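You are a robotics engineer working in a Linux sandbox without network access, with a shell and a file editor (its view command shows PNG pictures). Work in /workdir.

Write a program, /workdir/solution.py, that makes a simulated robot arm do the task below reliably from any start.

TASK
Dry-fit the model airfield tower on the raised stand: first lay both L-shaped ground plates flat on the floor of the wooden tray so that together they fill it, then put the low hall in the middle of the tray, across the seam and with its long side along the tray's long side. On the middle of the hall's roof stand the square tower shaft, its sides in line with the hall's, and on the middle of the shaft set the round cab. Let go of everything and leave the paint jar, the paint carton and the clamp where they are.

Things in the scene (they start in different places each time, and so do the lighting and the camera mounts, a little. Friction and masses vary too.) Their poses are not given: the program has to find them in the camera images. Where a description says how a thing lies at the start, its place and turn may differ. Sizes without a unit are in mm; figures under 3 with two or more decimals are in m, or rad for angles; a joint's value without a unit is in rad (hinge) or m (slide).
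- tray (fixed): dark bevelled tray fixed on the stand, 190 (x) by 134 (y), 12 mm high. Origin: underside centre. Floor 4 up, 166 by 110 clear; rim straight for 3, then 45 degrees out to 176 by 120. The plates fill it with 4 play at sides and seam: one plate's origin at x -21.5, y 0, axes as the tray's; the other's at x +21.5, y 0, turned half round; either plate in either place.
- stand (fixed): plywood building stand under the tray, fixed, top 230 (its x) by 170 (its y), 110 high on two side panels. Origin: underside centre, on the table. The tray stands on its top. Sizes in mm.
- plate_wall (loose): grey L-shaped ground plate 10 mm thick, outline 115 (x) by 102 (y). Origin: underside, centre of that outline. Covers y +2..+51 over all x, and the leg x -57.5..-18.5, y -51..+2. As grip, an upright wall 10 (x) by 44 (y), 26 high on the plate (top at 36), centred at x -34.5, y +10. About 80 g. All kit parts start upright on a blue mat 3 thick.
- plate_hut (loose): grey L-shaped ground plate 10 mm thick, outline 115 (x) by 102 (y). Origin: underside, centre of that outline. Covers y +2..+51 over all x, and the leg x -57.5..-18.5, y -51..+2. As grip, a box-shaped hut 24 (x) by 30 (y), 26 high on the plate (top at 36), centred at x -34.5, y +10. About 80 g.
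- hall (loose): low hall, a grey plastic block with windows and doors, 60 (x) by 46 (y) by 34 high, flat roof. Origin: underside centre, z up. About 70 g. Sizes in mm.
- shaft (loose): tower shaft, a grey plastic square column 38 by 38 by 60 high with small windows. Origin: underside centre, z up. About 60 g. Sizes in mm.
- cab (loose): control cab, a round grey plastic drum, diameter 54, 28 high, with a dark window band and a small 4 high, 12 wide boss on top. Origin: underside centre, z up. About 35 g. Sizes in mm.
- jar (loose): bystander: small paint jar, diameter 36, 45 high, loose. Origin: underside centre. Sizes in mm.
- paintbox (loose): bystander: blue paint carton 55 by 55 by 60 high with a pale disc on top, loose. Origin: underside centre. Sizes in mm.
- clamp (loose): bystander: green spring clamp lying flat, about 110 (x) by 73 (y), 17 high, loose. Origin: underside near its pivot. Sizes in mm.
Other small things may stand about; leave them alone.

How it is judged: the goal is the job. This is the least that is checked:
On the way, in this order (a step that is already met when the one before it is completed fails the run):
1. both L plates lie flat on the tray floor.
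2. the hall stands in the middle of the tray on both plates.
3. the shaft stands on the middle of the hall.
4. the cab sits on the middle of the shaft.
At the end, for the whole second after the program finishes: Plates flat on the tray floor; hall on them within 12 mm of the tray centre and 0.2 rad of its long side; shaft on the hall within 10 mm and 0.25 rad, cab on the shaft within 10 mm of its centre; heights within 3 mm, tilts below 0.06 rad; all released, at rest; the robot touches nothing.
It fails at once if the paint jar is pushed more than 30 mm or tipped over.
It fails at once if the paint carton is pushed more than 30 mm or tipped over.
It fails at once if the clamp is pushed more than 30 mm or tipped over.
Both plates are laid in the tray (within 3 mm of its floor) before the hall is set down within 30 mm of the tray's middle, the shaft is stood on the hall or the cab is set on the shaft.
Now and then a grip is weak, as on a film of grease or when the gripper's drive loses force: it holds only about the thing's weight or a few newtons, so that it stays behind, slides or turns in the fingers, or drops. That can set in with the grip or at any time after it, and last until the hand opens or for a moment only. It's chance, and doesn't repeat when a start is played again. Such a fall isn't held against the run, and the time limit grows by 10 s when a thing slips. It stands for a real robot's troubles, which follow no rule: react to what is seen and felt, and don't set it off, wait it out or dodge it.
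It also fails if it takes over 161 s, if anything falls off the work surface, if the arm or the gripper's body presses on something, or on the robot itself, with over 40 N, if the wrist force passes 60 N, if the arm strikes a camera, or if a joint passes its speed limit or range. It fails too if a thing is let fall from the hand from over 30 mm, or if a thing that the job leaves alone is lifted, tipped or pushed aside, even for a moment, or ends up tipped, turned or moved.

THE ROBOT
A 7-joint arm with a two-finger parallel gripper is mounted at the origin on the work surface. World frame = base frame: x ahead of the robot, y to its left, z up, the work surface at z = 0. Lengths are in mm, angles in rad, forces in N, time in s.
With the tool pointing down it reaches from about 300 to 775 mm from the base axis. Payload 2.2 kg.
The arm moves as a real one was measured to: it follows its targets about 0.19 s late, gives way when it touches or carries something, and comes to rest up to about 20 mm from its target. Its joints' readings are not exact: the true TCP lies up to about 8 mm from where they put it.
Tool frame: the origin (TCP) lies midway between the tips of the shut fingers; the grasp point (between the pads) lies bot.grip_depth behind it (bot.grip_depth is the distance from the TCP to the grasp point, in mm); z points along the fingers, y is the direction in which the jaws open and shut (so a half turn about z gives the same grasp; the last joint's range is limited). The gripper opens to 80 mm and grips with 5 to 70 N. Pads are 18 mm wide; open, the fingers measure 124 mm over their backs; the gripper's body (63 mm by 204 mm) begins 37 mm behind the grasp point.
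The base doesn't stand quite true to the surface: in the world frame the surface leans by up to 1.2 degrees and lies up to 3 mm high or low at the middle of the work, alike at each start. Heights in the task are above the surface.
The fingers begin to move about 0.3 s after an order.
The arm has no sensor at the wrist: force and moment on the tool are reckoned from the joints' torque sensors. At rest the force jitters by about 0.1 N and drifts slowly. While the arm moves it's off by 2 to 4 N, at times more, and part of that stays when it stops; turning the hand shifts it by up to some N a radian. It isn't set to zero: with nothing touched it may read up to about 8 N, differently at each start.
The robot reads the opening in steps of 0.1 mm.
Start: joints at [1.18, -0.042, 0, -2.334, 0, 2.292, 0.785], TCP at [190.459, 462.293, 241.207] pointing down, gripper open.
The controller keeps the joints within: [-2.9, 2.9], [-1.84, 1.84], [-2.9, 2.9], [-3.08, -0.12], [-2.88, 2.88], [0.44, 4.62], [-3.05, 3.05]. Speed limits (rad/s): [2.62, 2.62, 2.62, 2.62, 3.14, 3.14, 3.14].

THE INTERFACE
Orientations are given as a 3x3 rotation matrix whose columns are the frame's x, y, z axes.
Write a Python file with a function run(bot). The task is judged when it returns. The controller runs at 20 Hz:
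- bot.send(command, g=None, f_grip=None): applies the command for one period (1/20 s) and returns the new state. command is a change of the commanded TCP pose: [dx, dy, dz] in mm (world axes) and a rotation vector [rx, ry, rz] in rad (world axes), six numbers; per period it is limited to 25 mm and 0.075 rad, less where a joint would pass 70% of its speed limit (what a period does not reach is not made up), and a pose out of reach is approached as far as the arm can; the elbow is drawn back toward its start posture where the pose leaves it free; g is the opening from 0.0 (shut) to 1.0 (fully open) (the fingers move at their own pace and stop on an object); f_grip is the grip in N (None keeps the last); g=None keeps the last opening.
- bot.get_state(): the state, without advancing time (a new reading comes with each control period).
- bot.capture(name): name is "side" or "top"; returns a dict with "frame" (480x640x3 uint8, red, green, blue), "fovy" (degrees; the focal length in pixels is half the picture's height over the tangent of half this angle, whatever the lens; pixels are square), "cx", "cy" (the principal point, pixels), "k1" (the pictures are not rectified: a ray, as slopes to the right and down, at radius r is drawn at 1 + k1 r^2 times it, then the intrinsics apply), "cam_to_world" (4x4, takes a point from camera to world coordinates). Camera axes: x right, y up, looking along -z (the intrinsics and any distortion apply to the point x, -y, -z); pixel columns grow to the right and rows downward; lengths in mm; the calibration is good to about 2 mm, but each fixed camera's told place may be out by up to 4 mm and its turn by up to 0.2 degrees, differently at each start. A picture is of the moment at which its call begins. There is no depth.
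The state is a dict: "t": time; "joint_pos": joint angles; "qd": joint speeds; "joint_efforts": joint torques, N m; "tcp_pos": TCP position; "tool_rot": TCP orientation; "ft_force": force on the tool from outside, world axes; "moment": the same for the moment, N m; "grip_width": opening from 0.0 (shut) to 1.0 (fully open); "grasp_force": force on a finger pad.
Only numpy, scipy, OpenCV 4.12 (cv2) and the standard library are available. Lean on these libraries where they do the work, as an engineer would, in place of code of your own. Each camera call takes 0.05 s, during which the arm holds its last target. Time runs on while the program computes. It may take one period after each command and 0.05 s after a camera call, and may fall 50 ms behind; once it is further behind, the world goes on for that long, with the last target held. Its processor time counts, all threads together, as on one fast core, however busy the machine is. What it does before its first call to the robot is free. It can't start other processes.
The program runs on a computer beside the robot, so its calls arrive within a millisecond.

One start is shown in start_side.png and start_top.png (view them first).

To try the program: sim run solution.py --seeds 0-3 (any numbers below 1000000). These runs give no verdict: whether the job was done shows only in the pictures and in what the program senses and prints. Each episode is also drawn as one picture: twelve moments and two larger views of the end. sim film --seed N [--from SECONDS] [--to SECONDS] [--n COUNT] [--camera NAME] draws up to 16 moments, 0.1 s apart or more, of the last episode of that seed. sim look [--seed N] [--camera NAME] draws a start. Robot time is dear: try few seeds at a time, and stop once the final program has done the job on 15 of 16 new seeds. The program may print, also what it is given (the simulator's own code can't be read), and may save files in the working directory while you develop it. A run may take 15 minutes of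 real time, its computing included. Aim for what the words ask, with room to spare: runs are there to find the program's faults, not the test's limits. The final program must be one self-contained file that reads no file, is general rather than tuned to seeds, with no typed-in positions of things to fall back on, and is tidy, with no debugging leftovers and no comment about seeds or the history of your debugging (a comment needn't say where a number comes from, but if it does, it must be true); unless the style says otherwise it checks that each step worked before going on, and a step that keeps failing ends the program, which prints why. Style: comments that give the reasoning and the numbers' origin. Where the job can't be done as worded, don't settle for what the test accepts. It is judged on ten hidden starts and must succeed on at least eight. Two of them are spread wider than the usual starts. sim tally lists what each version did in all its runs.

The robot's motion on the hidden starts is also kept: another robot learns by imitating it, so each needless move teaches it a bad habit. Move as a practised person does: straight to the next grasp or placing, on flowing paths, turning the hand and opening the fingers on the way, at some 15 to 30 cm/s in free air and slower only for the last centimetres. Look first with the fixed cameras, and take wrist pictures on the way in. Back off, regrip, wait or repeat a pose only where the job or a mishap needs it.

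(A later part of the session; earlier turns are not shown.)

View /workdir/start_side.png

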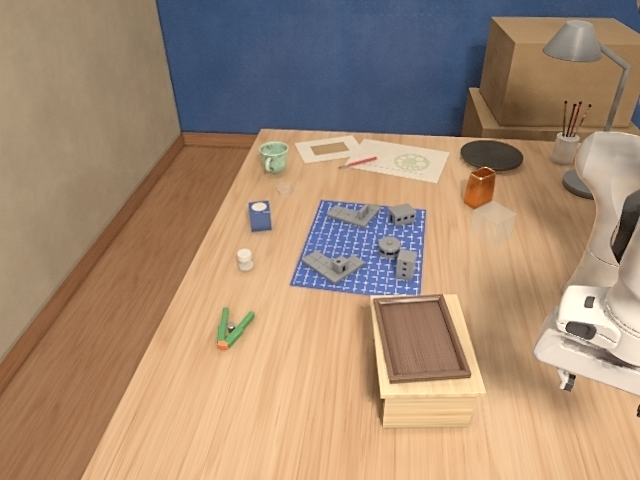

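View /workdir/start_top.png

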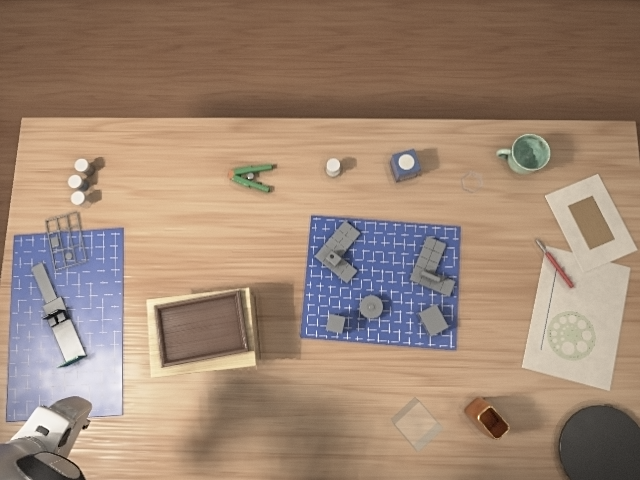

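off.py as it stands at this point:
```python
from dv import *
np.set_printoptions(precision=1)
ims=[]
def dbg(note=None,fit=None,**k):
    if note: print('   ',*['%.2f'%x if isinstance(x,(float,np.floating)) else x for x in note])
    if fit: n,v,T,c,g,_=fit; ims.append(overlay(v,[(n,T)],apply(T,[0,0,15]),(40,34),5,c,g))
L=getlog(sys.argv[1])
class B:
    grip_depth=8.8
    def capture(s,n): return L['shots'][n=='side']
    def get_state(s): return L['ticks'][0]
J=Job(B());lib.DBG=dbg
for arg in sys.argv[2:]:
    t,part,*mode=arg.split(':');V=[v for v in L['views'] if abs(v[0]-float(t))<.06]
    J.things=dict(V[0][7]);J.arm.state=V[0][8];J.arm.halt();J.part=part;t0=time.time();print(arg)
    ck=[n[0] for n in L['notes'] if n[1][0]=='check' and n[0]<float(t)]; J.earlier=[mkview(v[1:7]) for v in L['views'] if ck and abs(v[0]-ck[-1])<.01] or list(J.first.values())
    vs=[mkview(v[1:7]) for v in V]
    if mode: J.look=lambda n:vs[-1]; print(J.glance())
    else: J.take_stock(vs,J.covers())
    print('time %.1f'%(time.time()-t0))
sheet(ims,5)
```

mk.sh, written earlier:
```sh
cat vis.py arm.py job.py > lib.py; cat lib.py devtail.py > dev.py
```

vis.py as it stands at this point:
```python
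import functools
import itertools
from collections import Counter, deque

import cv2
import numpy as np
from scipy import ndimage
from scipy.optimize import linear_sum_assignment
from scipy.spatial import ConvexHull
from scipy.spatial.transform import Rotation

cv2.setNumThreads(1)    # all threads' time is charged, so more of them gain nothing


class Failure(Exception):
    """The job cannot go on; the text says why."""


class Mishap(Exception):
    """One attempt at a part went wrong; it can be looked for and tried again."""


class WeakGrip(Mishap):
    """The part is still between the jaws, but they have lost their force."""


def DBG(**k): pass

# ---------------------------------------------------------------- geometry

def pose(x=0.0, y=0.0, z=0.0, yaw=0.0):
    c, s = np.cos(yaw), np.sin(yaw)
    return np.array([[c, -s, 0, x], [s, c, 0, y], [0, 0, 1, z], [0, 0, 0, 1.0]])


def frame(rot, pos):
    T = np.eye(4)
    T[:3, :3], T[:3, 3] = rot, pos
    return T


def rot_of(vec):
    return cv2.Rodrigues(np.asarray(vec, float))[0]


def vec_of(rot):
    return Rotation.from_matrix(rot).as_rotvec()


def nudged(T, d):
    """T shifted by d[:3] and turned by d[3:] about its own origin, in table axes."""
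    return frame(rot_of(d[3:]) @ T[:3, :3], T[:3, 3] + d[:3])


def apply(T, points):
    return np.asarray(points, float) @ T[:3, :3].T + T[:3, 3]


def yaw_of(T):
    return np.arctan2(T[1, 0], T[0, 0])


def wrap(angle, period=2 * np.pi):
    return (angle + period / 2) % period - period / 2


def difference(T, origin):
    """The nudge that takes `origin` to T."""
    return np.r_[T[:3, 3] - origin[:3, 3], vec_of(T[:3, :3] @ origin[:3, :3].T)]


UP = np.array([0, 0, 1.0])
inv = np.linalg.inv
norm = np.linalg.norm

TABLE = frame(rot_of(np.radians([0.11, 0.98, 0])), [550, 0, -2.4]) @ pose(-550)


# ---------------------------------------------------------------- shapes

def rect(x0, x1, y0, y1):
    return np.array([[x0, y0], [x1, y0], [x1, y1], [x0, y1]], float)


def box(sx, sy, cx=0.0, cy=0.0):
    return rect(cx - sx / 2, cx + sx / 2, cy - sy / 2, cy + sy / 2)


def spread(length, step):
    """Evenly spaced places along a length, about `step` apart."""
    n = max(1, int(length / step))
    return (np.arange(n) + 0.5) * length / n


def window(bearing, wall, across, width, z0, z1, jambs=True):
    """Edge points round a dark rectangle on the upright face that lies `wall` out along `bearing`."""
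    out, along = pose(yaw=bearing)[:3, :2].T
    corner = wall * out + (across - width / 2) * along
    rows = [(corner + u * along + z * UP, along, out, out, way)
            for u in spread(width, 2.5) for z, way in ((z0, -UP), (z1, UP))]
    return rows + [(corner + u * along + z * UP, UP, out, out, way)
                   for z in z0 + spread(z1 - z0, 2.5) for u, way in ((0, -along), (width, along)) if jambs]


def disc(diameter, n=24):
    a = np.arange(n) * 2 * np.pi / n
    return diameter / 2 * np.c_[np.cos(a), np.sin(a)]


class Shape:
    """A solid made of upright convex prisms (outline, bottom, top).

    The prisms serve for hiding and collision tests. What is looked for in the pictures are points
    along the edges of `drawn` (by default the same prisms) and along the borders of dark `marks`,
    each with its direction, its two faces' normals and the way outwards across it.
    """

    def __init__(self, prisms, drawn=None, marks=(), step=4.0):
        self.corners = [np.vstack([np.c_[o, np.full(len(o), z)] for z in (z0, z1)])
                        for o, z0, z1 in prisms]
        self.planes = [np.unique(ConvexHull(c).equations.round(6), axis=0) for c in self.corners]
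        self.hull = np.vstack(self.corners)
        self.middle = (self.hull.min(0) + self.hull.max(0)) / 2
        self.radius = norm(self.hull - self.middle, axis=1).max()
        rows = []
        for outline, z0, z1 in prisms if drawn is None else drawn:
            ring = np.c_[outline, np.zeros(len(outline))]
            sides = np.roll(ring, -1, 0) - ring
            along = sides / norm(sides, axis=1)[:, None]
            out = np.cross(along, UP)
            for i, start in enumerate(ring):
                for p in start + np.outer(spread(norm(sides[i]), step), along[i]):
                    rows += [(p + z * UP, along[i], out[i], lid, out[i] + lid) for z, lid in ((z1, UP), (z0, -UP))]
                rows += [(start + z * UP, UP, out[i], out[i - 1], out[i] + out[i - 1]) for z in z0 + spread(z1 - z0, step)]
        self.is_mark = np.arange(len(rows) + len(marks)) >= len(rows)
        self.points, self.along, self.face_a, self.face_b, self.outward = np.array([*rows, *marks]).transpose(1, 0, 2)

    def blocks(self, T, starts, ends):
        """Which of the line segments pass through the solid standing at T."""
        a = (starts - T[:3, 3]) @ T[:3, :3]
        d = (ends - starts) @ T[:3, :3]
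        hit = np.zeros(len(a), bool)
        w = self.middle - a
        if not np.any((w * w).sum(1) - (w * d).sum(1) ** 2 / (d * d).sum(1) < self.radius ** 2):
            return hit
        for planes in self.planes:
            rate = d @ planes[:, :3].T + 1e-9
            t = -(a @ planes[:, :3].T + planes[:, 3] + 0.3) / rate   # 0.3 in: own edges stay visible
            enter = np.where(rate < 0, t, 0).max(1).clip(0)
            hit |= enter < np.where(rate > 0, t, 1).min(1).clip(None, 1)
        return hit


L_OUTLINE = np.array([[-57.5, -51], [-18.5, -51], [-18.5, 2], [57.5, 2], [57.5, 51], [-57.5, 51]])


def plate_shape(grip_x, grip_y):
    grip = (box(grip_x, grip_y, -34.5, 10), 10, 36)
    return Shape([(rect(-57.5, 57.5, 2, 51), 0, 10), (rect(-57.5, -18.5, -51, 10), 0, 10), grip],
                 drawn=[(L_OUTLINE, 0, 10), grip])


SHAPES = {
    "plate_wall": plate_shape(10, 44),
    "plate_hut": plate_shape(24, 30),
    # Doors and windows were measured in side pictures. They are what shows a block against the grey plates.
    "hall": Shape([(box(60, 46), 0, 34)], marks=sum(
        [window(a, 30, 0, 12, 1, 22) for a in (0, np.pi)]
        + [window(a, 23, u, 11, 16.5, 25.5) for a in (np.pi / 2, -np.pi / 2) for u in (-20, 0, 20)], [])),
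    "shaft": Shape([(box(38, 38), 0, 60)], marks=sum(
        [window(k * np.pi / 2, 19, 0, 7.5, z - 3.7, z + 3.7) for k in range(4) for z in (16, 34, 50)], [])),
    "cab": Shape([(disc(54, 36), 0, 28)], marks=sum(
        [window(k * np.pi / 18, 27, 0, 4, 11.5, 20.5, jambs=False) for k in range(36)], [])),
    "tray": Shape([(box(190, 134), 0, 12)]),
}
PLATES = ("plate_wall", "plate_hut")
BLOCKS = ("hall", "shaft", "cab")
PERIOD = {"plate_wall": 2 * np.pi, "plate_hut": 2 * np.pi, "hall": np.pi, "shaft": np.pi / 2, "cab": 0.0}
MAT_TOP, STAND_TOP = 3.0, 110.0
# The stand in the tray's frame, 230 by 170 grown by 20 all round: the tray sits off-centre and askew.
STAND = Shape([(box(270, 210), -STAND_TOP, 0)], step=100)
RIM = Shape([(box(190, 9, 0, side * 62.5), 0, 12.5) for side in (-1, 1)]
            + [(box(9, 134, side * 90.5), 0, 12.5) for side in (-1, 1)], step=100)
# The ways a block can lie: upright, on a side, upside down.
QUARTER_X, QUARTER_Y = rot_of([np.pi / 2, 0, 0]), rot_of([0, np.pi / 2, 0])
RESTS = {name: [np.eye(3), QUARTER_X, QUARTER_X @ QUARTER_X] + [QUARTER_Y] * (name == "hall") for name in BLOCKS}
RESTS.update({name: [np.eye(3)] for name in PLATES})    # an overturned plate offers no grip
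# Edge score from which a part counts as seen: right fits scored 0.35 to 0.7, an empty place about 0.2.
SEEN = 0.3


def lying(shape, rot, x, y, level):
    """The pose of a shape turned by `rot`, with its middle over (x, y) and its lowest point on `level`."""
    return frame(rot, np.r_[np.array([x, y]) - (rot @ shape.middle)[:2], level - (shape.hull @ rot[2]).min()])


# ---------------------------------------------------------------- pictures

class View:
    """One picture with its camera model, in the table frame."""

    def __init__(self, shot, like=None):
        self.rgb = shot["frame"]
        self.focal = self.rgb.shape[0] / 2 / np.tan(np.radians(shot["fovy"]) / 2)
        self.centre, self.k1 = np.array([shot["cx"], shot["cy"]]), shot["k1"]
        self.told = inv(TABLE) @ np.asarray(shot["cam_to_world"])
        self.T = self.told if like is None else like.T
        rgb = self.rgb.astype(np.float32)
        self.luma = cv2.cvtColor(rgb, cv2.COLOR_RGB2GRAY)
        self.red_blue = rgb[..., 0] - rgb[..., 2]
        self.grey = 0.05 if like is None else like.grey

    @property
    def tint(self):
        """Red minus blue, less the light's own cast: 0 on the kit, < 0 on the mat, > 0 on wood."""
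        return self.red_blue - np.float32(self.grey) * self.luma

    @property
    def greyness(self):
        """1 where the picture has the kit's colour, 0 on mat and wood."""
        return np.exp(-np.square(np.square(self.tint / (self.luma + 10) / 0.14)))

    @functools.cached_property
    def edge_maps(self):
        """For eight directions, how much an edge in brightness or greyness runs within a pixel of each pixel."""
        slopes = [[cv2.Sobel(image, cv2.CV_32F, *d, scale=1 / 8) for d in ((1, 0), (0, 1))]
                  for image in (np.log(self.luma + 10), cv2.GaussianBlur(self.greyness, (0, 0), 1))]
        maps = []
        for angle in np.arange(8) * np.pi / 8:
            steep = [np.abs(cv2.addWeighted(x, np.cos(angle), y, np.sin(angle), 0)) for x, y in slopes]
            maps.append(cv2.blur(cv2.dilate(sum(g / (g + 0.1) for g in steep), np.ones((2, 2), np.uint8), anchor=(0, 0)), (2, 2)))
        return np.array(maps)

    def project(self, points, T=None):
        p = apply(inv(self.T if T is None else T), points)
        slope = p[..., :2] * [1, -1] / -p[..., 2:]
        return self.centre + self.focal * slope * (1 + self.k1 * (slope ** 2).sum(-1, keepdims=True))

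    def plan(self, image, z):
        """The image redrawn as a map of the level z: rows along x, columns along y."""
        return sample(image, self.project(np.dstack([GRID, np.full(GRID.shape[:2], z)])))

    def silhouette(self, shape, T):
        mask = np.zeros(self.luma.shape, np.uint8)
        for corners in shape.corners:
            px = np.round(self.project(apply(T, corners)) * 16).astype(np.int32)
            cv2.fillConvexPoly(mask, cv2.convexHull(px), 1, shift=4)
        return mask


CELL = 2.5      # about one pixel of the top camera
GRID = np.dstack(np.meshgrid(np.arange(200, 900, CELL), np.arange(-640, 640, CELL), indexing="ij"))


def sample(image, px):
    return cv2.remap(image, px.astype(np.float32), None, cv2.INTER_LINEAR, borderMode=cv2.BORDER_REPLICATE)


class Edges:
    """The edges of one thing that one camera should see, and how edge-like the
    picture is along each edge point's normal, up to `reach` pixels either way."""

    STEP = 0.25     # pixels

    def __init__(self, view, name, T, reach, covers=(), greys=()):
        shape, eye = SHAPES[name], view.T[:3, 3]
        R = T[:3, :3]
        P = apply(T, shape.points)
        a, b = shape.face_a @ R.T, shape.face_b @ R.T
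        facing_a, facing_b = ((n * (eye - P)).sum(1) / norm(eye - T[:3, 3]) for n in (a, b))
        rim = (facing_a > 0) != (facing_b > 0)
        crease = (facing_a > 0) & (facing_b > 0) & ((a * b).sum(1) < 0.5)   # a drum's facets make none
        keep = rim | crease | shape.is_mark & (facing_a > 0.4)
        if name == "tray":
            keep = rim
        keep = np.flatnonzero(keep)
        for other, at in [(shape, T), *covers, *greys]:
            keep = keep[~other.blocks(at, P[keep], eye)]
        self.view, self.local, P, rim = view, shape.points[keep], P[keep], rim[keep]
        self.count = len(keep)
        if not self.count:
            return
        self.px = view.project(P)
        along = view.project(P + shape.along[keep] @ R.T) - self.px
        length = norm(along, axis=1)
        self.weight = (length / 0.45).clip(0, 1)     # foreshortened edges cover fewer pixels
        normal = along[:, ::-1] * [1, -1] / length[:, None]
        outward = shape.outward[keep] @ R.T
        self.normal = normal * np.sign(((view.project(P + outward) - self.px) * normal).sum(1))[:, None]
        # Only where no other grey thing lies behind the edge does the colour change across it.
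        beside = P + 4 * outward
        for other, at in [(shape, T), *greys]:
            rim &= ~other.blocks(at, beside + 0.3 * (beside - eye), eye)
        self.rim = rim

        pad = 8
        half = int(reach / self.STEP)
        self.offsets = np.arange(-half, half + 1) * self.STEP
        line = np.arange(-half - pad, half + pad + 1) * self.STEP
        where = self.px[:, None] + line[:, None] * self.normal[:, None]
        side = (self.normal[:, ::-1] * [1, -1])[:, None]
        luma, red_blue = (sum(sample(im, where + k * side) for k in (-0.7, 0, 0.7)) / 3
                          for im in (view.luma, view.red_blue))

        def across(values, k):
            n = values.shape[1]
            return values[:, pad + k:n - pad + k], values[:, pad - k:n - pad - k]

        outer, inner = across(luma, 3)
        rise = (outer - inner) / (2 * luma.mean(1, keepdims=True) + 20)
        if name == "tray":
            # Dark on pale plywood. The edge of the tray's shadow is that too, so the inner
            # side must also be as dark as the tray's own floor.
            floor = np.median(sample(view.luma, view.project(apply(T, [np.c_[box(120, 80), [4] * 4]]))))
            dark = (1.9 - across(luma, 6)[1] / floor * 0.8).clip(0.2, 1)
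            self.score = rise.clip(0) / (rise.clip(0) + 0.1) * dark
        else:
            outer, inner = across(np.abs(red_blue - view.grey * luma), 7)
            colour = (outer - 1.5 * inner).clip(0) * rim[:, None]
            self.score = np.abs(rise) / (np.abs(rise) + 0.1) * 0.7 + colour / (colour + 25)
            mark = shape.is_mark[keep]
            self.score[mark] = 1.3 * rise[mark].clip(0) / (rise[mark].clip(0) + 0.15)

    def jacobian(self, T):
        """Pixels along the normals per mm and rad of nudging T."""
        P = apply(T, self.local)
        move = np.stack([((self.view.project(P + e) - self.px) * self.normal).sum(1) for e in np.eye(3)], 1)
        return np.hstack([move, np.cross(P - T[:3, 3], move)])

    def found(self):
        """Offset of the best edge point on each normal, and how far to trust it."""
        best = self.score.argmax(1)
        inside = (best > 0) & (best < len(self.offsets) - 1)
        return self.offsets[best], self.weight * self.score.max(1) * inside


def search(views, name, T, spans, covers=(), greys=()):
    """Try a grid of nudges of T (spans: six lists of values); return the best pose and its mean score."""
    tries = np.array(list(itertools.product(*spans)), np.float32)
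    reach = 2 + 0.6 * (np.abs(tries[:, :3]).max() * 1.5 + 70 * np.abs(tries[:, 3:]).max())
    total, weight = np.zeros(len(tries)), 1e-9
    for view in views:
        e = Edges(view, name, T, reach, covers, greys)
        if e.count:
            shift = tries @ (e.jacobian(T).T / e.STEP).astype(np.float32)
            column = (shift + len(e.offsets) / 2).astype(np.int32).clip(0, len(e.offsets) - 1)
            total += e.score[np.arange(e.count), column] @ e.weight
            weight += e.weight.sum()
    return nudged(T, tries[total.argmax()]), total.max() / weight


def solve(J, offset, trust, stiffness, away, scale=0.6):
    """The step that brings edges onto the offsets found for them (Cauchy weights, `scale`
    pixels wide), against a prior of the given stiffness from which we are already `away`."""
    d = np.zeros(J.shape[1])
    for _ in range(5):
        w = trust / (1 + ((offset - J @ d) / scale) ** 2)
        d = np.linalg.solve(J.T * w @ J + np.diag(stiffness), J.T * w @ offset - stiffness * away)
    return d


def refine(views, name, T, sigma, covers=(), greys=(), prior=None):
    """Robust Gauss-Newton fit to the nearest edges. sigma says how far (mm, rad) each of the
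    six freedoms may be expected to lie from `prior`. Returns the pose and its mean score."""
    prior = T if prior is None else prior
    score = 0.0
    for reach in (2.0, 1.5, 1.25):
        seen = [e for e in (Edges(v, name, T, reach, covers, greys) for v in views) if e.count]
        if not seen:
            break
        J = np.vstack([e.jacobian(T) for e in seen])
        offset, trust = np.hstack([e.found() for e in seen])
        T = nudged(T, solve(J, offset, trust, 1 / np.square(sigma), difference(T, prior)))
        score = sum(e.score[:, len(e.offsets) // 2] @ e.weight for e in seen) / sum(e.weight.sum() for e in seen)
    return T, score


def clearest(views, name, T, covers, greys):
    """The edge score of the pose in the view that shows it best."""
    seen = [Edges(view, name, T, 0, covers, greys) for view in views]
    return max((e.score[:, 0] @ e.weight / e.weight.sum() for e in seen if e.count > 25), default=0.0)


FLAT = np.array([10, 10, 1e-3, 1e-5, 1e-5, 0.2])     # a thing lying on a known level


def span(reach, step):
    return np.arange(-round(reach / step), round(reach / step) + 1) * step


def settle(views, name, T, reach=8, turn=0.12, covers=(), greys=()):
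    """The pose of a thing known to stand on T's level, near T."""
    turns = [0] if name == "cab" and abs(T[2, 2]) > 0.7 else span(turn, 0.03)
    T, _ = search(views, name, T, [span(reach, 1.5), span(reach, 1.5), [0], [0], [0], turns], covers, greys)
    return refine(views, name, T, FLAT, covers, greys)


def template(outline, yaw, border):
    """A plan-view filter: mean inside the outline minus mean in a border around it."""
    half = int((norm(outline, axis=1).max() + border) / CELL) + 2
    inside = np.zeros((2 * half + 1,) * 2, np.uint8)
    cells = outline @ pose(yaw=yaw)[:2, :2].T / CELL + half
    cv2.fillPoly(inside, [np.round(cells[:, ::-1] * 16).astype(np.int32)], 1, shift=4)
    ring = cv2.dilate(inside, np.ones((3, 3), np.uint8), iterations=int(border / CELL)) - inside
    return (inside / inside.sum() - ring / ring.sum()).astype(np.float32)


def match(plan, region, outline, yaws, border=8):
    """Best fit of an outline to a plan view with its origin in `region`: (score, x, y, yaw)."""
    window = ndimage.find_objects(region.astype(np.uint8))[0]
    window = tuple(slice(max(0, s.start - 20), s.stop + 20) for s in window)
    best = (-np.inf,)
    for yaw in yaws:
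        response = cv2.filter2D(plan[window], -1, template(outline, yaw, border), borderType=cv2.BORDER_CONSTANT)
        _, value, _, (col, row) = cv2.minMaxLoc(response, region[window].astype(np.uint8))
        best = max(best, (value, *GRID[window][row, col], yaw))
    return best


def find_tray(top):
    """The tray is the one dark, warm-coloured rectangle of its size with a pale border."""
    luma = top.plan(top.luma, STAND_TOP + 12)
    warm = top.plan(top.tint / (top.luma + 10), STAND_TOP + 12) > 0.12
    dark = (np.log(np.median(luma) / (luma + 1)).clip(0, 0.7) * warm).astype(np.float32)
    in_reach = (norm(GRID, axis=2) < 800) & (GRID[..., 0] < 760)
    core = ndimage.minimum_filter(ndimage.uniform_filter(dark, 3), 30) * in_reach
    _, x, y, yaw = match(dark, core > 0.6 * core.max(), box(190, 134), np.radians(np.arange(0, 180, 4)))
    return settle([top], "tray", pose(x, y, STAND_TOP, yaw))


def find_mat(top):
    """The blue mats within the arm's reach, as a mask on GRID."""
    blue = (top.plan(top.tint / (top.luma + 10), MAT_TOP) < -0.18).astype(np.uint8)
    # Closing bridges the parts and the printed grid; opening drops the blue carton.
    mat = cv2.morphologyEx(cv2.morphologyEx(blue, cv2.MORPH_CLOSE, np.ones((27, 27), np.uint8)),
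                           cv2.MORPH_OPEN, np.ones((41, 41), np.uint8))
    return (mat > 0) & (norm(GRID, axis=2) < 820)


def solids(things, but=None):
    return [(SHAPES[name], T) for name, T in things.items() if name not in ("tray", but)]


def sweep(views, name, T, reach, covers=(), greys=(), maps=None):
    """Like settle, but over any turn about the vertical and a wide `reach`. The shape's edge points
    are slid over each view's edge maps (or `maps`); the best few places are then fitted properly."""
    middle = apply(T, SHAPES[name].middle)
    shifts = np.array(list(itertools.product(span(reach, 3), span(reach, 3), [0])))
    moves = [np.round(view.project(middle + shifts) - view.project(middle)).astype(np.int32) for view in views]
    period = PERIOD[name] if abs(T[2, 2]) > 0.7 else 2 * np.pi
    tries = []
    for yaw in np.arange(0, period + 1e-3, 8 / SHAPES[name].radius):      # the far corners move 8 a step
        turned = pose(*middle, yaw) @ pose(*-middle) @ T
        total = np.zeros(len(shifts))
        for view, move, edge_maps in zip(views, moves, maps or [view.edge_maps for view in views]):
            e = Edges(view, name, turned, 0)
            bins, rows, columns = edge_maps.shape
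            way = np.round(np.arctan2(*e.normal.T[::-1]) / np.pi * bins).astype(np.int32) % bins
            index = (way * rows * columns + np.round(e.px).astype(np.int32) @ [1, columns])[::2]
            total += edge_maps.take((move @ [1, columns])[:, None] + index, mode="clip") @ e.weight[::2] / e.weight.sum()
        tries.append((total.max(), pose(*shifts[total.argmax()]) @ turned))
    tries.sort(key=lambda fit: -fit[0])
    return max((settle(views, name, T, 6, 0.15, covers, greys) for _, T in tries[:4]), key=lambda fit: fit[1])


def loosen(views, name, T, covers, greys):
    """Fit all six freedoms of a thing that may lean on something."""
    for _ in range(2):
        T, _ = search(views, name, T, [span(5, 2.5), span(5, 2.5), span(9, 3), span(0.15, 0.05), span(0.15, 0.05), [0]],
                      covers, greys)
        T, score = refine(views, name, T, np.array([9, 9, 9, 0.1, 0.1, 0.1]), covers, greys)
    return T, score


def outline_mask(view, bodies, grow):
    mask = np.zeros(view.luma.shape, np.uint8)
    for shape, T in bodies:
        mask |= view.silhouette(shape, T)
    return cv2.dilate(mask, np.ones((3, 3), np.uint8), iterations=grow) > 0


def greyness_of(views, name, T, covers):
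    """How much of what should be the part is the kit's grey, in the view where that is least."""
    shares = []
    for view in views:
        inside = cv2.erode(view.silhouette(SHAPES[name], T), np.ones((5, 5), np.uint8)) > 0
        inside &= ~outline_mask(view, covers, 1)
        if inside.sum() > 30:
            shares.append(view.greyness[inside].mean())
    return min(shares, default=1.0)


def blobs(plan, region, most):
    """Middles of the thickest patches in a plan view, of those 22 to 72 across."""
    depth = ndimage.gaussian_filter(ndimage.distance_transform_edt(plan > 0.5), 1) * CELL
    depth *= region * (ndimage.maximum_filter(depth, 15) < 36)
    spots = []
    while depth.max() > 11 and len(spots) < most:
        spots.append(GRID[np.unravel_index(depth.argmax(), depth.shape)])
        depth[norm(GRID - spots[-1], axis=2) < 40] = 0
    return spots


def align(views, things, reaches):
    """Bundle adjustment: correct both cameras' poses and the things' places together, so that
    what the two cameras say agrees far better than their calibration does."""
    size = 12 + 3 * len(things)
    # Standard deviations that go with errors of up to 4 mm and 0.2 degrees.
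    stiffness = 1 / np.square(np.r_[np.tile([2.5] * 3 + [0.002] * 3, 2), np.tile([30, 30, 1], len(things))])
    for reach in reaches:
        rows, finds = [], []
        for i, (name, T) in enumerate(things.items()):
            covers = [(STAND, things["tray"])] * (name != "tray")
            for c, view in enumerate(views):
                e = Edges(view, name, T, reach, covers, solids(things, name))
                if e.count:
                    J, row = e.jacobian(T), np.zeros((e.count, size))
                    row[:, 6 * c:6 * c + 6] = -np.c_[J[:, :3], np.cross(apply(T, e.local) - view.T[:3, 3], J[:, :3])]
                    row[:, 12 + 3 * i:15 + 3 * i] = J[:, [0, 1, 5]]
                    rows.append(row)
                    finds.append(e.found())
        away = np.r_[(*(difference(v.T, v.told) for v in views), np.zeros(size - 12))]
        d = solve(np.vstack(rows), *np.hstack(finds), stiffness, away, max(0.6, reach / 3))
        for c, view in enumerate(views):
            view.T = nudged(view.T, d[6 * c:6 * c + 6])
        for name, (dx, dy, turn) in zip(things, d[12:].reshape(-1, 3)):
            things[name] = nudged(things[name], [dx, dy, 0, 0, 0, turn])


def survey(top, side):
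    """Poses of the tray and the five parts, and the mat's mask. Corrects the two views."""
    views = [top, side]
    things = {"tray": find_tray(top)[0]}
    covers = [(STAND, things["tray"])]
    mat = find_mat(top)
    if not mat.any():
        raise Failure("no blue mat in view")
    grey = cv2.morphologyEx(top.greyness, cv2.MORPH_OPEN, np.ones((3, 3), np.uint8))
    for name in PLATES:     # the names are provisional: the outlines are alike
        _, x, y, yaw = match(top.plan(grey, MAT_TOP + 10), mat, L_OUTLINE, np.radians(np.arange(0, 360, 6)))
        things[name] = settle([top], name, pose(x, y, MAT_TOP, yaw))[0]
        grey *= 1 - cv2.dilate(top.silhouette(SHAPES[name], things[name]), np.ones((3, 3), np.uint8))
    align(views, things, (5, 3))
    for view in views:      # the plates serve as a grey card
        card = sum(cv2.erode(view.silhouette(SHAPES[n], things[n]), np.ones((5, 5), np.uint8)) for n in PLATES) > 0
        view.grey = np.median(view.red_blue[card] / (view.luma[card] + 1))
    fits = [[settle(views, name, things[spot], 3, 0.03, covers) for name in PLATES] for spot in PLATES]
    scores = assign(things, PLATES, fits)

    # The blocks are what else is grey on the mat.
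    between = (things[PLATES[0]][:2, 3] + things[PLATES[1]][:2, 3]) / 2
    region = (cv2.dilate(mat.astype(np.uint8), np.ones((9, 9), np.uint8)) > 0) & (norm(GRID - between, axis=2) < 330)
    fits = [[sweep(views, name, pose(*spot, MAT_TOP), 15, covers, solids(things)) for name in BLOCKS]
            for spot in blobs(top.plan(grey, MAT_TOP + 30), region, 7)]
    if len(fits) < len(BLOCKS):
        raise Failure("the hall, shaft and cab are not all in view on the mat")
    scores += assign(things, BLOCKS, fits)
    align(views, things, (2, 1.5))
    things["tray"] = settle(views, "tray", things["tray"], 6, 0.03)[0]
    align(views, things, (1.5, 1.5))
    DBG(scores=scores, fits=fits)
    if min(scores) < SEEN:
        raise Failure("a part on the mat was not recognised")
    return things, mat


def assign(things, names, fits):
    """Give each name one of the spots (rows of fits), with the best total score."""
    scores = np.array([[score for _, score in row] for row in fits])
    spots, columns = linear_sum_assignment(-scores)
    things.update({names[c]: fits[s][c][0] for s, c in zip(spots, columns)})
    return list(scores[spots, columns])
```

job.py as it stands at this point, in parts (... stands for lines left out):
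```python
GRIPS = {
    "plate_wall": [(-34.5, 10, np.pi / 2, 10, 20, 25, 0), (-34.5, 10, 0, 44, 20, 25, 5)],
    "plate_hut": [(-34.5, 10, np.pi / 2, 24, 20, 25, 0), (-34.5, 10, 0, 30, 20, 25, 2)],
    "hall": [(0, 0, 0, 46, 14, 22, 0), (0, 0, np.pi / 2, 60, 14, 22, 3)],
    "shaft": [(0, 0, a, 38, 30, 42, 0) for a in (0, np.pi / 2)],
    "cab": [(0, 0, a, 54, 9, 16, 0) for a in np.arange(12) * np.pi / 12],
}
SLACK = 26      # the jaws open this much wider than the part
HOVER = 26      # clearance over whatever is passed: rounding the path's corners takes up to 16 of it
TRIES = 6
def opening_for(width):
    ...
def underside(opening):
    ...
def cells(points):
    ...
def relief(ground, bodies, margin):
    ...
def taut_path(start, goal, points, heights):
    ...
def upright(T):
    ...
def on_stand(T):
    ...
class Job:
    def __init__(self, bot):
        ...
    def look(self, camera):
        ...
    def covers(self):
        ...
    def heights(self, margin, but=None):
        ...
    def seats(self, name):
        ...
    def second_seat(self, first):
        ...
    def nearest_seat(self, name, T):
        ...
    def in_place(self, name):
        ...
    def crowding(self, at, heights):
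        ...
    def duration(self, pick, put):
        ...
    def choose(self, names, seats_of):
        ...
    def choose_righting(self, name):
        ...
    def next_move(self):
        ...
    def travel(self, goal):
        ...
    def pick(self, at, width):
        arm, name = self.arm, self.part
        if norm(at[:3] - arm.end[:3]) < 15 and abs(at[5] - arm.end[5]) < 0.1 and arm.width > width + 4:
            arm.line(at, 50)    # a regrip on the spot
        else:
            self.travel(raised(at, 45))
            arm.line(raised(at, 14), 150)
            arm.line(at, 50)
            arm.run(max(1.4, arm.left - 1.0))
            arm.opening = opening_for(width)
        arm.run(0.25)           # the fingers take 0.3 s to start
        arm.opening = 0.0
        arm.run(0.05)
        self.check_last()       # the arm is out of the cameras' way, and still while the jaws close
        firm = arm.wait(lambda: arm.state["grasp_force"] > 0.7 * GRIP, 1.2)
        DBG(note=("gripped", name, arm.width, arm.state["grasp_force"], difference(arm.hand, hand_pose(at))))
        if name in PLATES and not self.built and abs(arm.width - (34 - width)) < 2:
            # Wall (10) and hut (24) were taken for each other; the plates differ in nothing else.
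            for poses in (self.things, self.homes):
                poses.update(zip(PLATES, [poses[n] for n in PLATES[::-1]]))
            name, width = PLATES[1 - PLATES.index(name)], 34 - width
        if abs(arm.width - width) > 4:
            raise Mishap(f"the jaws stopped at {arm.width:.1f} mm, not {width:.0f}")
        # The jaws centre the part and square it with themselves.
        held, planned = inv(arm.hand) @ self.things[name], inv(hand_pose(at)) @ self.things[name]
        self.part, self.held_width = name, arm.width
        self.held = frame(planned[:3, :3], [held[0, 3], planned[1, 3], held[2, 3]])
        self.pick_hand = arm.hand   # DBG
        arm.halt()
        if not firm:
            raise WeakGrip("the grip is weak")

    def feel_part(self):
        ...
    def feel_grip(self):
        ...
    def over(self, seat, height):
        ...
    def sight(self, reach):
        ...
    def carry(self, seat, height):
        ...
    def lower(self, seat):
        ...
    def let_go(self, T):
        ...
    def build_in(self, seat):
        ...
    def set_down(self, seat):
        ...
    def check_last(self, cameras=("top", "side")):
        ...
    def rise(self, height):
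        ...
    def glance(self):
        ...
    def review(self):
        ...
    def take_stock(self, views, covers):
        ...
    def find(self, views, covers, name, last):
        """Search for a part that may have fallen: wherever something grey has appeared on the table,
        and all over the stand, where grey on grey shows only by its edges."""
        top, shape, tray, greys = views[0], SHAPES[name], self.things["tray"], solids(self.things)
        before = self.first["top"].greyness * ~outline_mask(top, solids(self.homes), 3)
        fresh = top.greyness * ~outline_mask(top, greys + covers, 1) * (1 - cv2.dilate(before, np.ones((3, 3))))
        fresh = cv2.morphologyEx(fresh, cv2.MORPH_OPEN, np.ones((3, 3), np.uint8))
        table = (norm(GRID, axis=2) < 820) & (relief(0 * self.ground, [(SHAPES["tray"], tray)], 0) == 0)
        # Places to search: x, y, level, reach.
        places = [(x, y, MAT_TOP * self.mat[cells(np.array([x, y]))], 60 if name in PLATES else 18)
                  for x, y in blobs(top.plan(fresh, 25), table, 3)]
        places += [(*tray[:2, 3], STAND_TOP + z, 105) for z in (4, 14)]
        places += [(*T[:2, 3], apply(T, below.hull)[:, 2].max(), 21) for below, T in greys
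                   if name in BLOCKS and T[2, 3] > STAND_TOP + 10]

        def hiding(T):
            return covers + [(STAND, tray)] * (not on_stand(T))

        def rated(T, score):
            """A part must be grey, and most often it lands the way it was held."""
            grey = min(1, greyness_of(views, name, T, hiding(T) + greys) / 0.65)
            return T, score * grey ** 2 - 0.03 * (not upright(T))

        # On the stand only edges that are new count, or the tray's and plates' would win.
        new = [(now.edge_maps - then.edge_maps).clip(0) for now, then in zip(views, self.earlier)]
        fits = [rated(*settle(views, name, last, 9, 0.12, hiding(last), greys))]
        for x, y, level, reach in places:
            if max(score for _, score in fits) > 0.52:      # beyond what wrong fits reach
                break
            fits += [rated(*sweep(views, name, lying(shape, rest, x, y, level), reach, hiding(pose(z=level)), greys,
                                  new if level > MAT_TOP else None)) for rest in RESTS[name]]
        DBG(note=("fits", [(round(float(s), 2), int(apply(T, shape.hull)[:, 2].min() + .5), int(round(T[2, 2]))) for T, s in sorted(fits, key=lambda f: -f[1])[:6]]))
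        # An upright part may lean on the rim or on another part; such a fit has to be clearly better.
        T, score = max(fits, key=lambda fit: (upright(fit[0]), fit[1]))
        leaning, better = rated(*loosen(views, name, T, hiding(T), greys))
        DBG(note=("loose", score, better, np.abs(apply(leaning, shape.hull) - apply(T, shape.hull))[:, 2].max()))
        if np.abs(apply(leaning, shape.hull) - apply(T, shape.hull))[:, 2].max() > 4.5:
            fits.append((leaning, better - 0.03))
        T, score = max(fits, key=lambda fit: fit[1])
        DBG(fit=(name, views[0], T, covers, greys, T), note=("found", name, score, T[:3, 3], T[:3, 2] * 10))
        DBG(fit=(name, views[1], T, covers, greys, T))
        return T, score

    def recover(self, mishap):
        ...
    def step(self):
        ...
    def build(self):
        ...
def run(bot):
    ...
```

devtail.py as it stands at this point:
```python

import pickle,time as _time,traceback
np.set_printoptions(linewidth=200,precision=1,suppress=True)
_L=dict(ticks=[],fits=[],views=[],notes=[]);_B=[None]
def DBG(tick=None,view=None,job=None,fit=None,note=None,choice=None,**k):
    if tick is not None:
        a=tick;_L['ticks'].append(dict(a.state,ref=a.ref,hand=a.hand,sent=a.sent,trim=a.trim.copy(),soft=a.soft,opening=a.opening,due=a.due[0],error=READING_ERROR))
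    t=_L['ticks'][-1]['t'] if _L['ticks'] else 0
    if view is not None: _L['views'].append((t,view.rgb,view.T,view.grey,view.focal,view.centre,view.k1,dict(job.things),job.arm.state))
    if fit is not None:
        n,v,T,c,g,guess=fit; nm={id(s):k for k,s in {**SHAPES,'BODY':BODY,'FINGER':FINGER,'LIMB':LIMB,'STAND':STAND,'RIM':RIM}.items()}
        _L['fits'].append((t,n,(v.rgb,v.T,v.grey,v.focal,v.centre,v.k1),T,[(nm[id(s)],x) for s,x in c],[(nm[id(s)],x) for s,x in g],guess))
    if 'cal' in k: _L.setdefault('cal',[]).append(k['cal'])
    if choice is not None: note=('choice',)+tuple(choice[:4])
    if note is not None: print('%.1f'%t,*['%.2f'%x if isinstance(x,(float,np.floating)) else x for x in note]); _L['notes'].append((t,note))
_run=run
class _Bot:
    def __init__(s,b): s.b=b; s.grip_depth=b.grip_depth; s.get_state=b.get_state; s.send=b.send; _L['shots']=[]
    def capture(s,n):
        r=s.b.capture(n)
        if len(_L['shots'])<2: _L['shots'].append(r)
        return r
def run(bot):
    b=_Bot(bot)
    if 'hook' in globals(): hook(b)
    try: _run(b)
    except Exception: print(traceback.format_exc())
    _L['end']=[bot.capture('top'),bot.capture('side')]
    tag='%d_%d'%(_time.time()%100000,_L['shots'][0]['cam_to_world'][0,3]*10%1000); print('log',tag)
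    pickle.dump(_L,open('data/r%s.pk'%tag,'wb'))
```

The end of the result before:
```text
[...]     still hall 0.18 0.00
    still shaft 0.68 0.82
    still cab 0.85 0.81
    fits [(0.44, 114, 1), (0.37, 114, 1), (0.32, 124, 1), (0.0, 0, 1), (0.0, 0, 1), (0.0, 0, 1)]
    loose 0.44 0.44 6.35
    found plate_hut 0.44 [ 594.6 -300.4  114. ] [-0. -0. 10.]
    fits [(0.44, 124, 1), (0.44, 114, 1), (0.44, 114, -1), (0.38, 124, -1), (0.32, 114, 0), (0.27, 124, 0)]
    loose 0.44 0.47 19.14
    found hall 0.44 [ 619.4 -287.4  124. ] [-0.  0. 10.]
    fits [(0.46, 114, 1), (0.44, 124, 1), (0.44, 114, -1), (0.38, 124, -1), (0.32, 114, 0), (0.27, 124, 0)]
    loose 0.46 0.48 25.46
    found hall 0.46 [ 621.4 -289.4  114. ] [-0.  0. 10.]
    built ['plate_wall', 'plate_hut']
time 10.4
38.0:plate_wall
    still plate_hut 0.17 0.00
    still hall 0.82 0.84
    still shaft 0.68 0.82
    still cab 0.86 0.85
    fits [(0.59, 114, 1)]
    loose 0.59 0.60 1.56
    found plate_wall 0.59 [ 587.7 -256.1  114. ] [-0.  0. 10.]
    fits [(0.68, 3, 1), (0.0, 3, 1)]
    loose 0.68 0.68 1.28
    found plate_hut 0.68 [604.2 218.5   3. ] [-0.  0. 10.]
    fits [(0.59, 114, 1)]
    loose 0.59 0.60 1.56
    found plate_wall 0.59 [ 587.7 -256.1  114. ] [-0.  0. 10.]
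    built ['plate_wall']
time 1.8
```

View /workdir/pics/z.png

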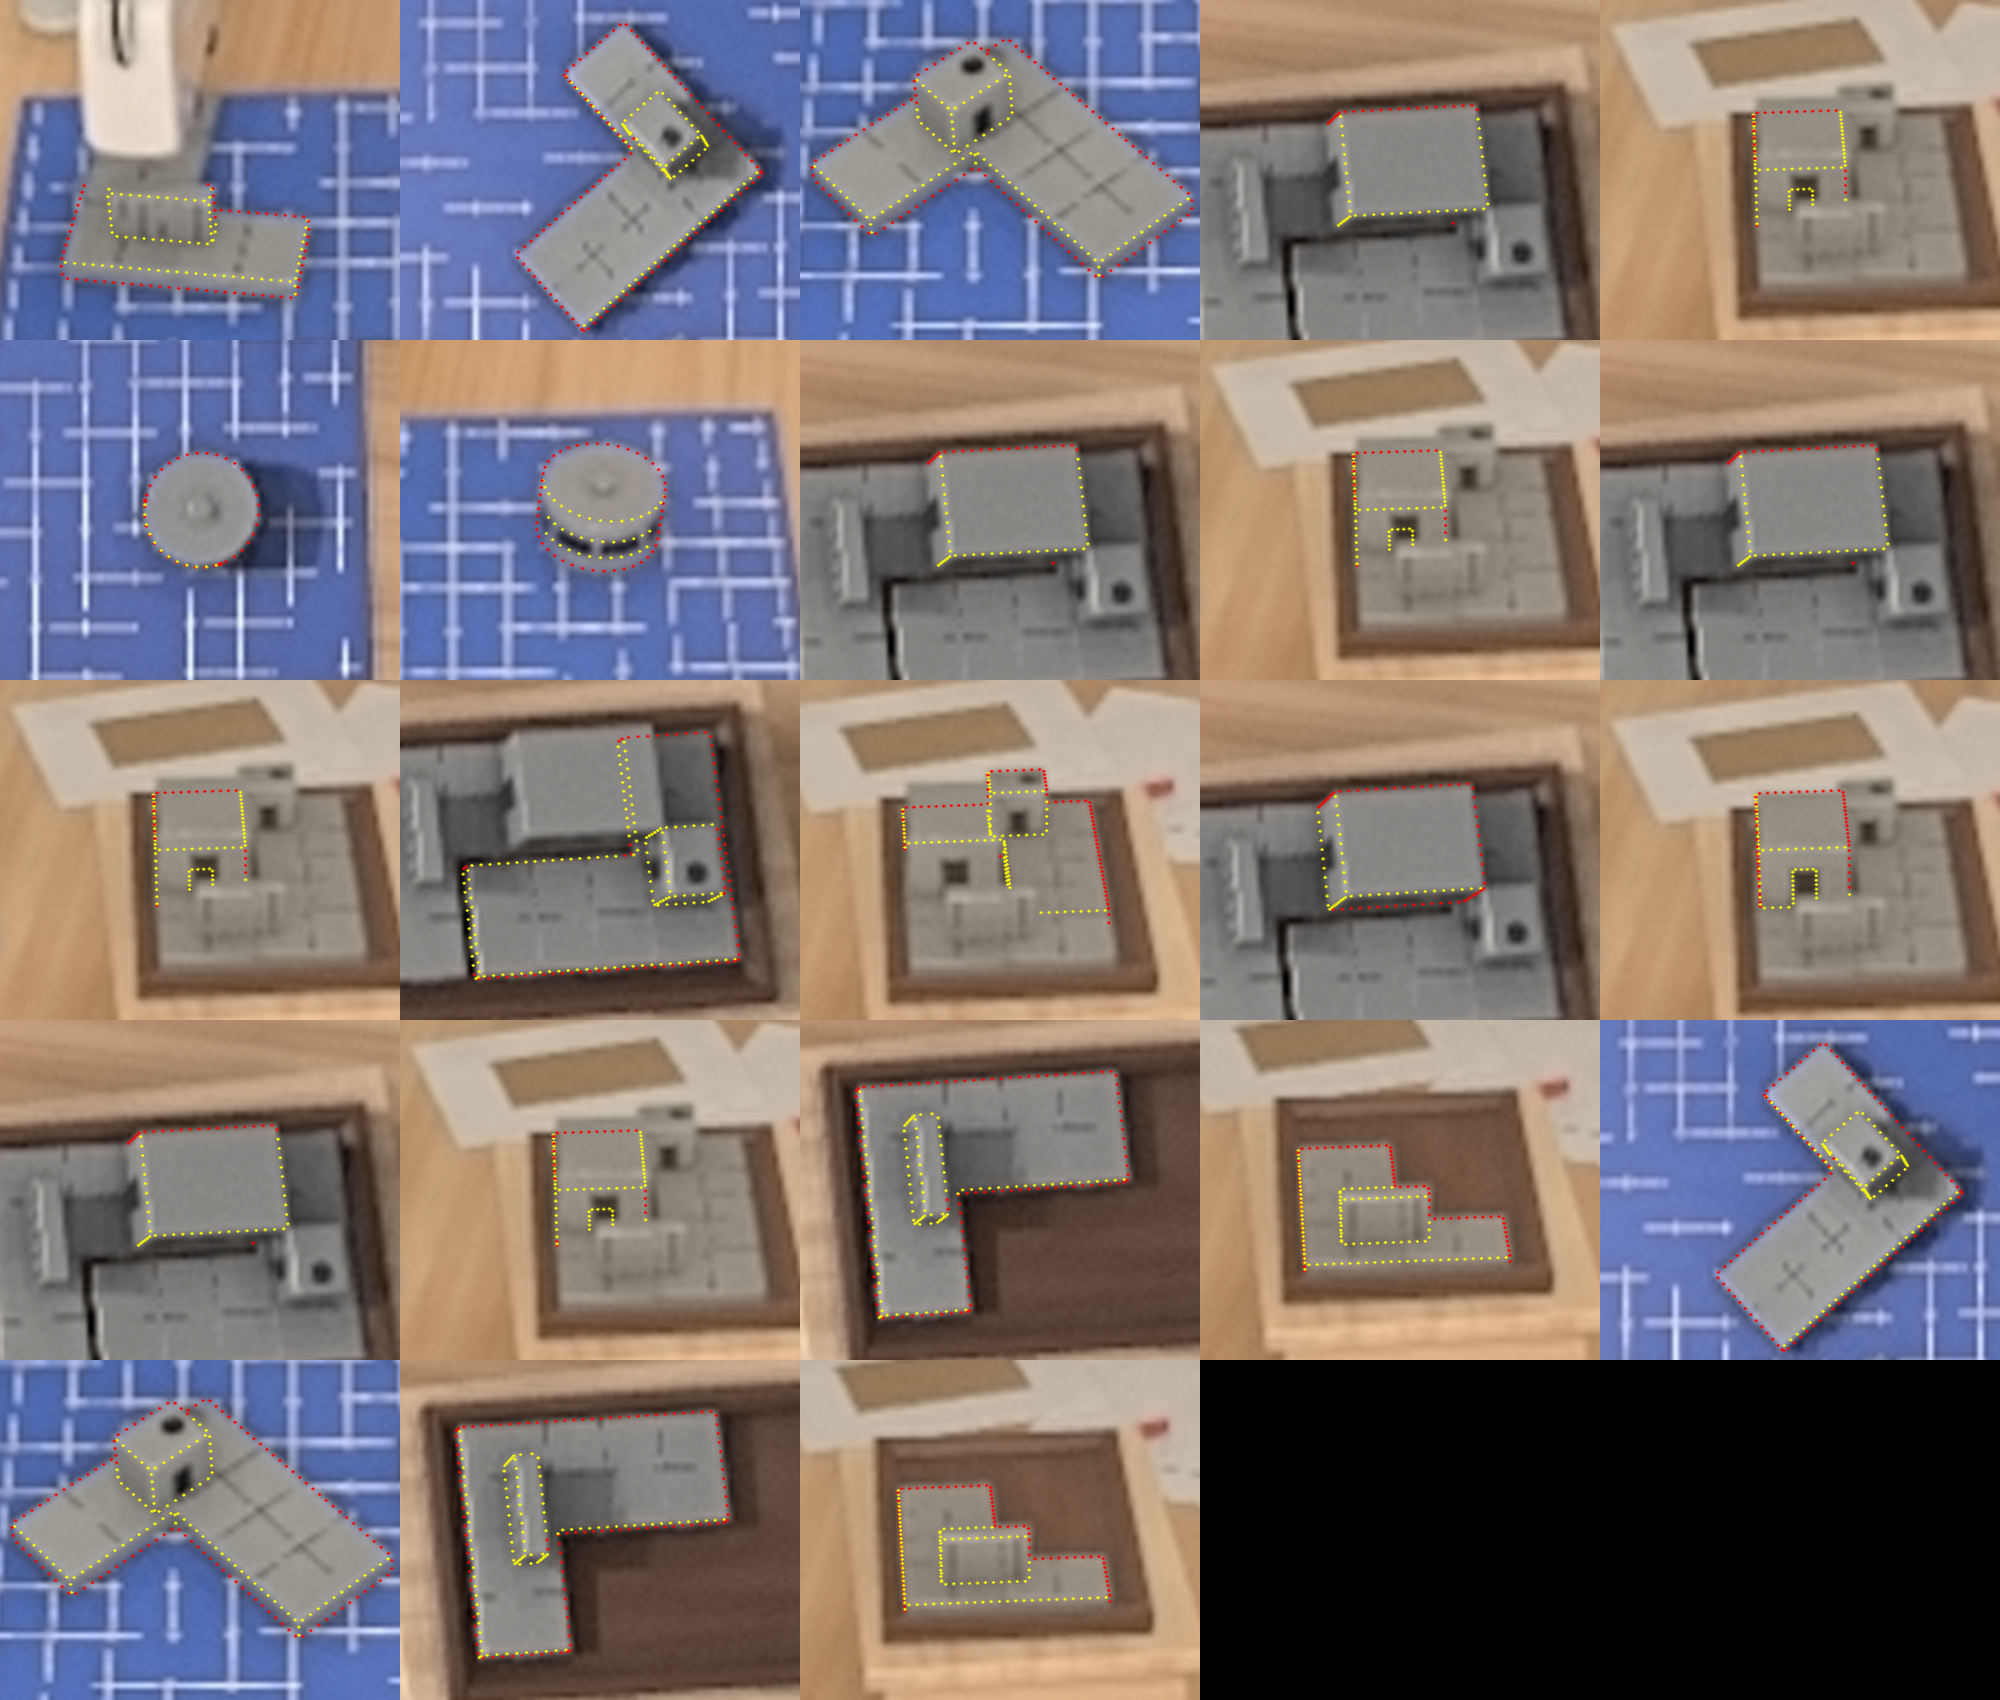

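```bash
cd /workdir; python3 - <<'E'
s=open('vis.py').read()
s=s.replace('''    def blocks(''','''    def depth_of(self, T, points):
        """How deep the deepest of the points lies within the solid standing at T."""
        local = (points - T[:3, 3]) @ T[:3, :3]
        return max(-(local @ planes[:, :3].T + planes[:, 3]).max(1).min() for planes in self.planes)

    def blocks(''')
open('vis.py','w').write(s)
s=open('job.py').read()
s=s.replace('''"""A part must be grey, and most often it lands the way it was held."""''','''"""A part is grey, does not pass through other things, and mostly lands the way it was held."""''')
s=s.replace("""            return T, score * grey ** 2 - 0.03 * (not upright(T))
""","""            sunk = max(other.depth_of(at, apply(T, shape.points)) for other, at in [(STAND, tray), (RIM, tray), *greys])
            return T, score * grey ** 2 - 0.1 * (sunk > 3.5 and (on_stand(T) or sunk > 22)) - 0.03 * (not upright(T))
""").replace("(sunk > 3.5 and (on_stand(T) or sunk > 22))","(sunk > 3.5)").replace("[(STAND, tray), (RIM, tray), *greys]","[(RIM, tray), *greys]").replace("better - 0.03","better - 0.04")
s=s.replace("abs(arm.width - width) > 4","abs(arm.width - width) > 5")
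open('job.py','w').write(s)
E
sh mk.sh; python3 off.py 17284 68.2:hall; sed -i 's/^    if note is not None: print/    if note is not None and note[0] not in QUIET: print/; s/; _L\[.notes.\].append((t,note))/\n    if note is not None: _L["notes"].append((t,note))/; s/^_run=run/_run=run; QUIET=("choice","still")/' devtail.py; sh mk.sh;  (cat dev.py hook.py; echo "FAULTS=dict(plate_hut=('drop',-150),hall=('drop',-130),shaft=('drop',70),cab=('drop',60))") > inj.py; sim run inj.py --seeds 8
```

```text
68.2:hall
    still plate_wall 0.52 0.95
    still plate_hut 0.52 0.97
    still shaft 0.68 0.82
    still cab 0.85 0.81
    fits [(0.44, 124, 1), (0.38, 124, -1), (0.36, 114, 1), (0.34, 114, -1), (0.27, 124, 0), (0.22, 114, 0)]
    loose 0.44 0.46 19.28
    found hall 0.44 [ 619.4 -287.4  124. ] [-0.  0. 10.]
    built ['plate_wall', 'plate_hut']
time 3.8
seed 8: ran (91.78 s, 8.68 s of it while the program computed)
  peaks (forces smoothed over 0.04 s; joint_speed as a share of its limit): {'wrist_N': 38.56, 'joint_speed': 0.56}
  printed:
    6.2 gripped plate_wall 9.70 34.76 [ 0.4  0.7  1.6 -0.  -0.   0. ]
    8.6 sight plate_wall 0.47 [ 1.8 -7.5  0.   0.   0.  -0.3]
    10.2 down plate_wall [ 2.4  0.4 -1.   0.1 -0.5 -0. ]
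    10.2 sight plate_wall 0.56 [ 0.1 -0.2  0.  -0.  -0.  -0.2]
    13.2 check plate_wall 0.66 1.00 [0.4 1.1] off [ 1.7 -2.6] -0.50
    13.6 gripped plate_hut 29.63 34.79 [-0.4  1.   2.5 -0.   0.  -0. ]
    INJECT plate_hut drop 15.1583 [637.3  76.8 191.4]
    plate_hut: it slipped out of the hand
    18.3 fits [(0.51, 124, 1), (0.3, 114, 1), (0.0, 3, 1)]
    18.3 loose 0.51 0.52 3.61
    18.3 found plate_hut 0.51 [574.  157.1 124. ] [ 0.  0. 10.]
    18.3 built ['plate_wall']
    22.0 check plate_wall 0.44 1.00 [ 0.1 -0.9] off [ 1.3 -2.6] -0.07
    22.4 gripped plate_hut 23.69 34.78 [-0.8 -0.5  2.1 -0.   0.   0. ]
    23.8 sight plate_hut 0.33 [-5.9 -0.5  5.4  0.  -0.   1.3]
    25.1 down plate_hut [ 0.3 -0.7 14.6 -0.2 -0.2  0.2]
    25.1 sight plate_hut 0.38 [ 4.  -1.3  0.  -0.  -0.  -0.3]
    27.3 down plate_hut [ 0.7  0.2  5.9 -0.  -0.3 -0.2]
    27.3 sight plate_hut 0.39 [ 0.2  0.5 -0.  -0.  -0.  -0.3]
    plate_hut: it stopped short of the tray's floor
    29.9 fits [(0.48, 114, 1), (0.48, 114, 1), (0.39, 124, 1)]
    29.9 loose 0.48 0.48 2.95
    29.9 found plate_hut 0.48 [557.1 207.3 114. ] [-0. -0. 10.]
    29.9 built ['plate_wall', 'plate_hut']
    33.2 check plate_hut 0.54 0.97 [-0.1 -0. ] off [3.8 0.9] -0.88
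    33.6 gripped hall 45.60 34.88 [-0.3  0.6  0.9  0.   0.   0. ]
    INJECT hall drop 35.425 [529.4  67.8 190.7]
    hall: it slipped out of the hand
    38.5 fits [(0.39, 124, 1), (0.29, 124, -1), (0.25, 124, 0), (0.23, 114, -1), (0.2, 114, 1), (0.19, 114, 0)]
    38.5 loose 0.39 0.39 1.33
    38.5 found hall 0.39 [545.8 195.1 124. ] [-0.  0. 10.]
    38.5 built ['plate_wall', 'plate_hut']
    42.6 check plate_hut 0.51 0.96 [-0.1 -0.3] off [3.4 0.7] -0.99
    43.0 gripped hall 45.60 34.80 [-0.6 -0.3  1.6 -0.   0.  -0. ]
    45.0 sight hall 0.39 [-0.3 -1.1  0.  -0.  -0.  -0.2]
    46.0 down hall [ 1.2 -1.  -0.1 -0.1 -0.1 -0.1]
    46.0 sight hall 0.37 [ 0.4  0.5 -0.  -0.  -0.  -0.1]
    48.9 check hall 0.38 1.00 [-0.   0.7] off [ 0.5 -1.5] -0.57
    49.4 gripped shaft 37.67 34.78 [-0.7  0.8  2.   0.   0.  -0. ]
    INJECT shaft drop 50.1 [518.9 -32.9 101.3]
    shaft: it slipped out of the hand
    53.0 fits [(0.5, 0, 0), (0.34, 0, 1), (0.32, 0, -1), (0.0, 158, 1), (0.0, 124, 1), (0.0, 3, 1)]
    53.0 loose 0.34 0.37 6.35
    53.0 found shaft 0.50 [597.6  41.5  19. ] [ 2.2 -9.8 -0. ]
    53.0 built ['plate_wall', 'plate_hut', 'hall']
    57.9 check hall 0.39 1.00 [-0. -0.] off [ 0.4 -1.5] -0.61
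    58.4 gripped shaft 37.57 34.85 [ 0.7 -0.5  1.9  0.  -0.   0. ]
    62.5 down shaft [ 3.4  0.3  6.3 -0.4 -0.2 -0.3]
    63.8 glance shaft 0.62 True 0.95 [ 2.  -7.5 -0.  -0.  -0.  -0.2]
    66.1 check hall 0.39 1.00 [-0.   0.1] off [ 0.4 -1.5] -0.65
    66.5 gripped shaft 37.57 34.85 [-1.5  0.1  2.9 -0.   0.   0. ]
    shaft: the grip went weak
    67.9 down shaft [ -0.5  -0.1 -12.7  -0.2   0.1   0. ]
    69.0 check hall 0.39 1.00 [0.1 0. ] off [ 0.5 -1.5] -0.45
    69.5 gripped shaft 37.57 34.94 [ 2.  -1.4 -1.7 -0.  -0.  -0. ]
    71.9 sight shaft 0.37 [-0.4 -0.1 -0.  -0.   0.  -0.1]
    72.9 down shaft [ 0.7 -0.   0.5  0.1 -0.   0.1]
    72.9 sight shaft 0.37 [ 0.8 -0.4  0.  -0.   0.  -0. ]
    76.1 check shaft 0.39 1.00 [-0.3  1.9] off [0.9 1.6] -1.09
    76.5 gripped cab 53.11 34.93 [-0.2  1.   2.6 -0.   0.  -0. ]
    INJECT cab drop 77.275 [536.3 -99.8  66.4]
    cab: it slipped out of the hand
    80.5 fits [(0.49, 0, 1), (0.46, 0, -1), (0.23, 0, 0), (0.15, 158, 1), (0.12, 158, -1), (0.09, 158, 0)]
    80.5 loose 0.49 0.57 11.20
    80.5 found cab 0.53 [519.2  57.4   9.3] [-0.6 -0.4 10. ]
    80.5 built ['plate_wall', 'plate_hut', 'hall', 'shaft']
    cab: the hand was held up on its way
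    83.1 glance cab 0.31 False 0.00 [ -8.6 -93.3  -0.   -0.    0.1   0. ]
    cab: the hand was held up on its way
    83.2 glance cab 0.32 False 0.00 [ -8.5 -93.4  -0.   -0.    0.1   0. ]
    84.9 fits [(0.54, 7, 1)]
    84.9 loose 0.54 0.54 3.40
    84.9 found cab 0.54 [519.2  57.2   9.3] [-0.6 -0.4 10. ]
    84.9 built ['plate_wall', 'plate_hut', 'hall', 'shaft']
    cab: the hand was held up on its way
    86.7 glance cab 0.30 False 0.00 [ -8.8 -93.8  -0.   -0.    0.1   0. ]
    cab: the hand was held up on its way
    86.8 glance cab 0.32 False 0.00 [ -9.  -94.4  -0.   -0.    0.1   0. ]
    88.5 fits [(0.57, 7, 1)]
    88.5 loose 0.57 0.57 5.90
    88.5 found cab 0.57 [519.1  57.3   9.3] [-0.6 -0.4 10. ]
    88.5 built ['plate_wall', 'plate_hut', 'hall', 'shaft']
    cab: the hand was held up on its way
    Stopped: 6 tries with the cab failed
    log 17715_264
seed 8 drawn, picture: /workdir/pics/film_24_8.png
1 run
```

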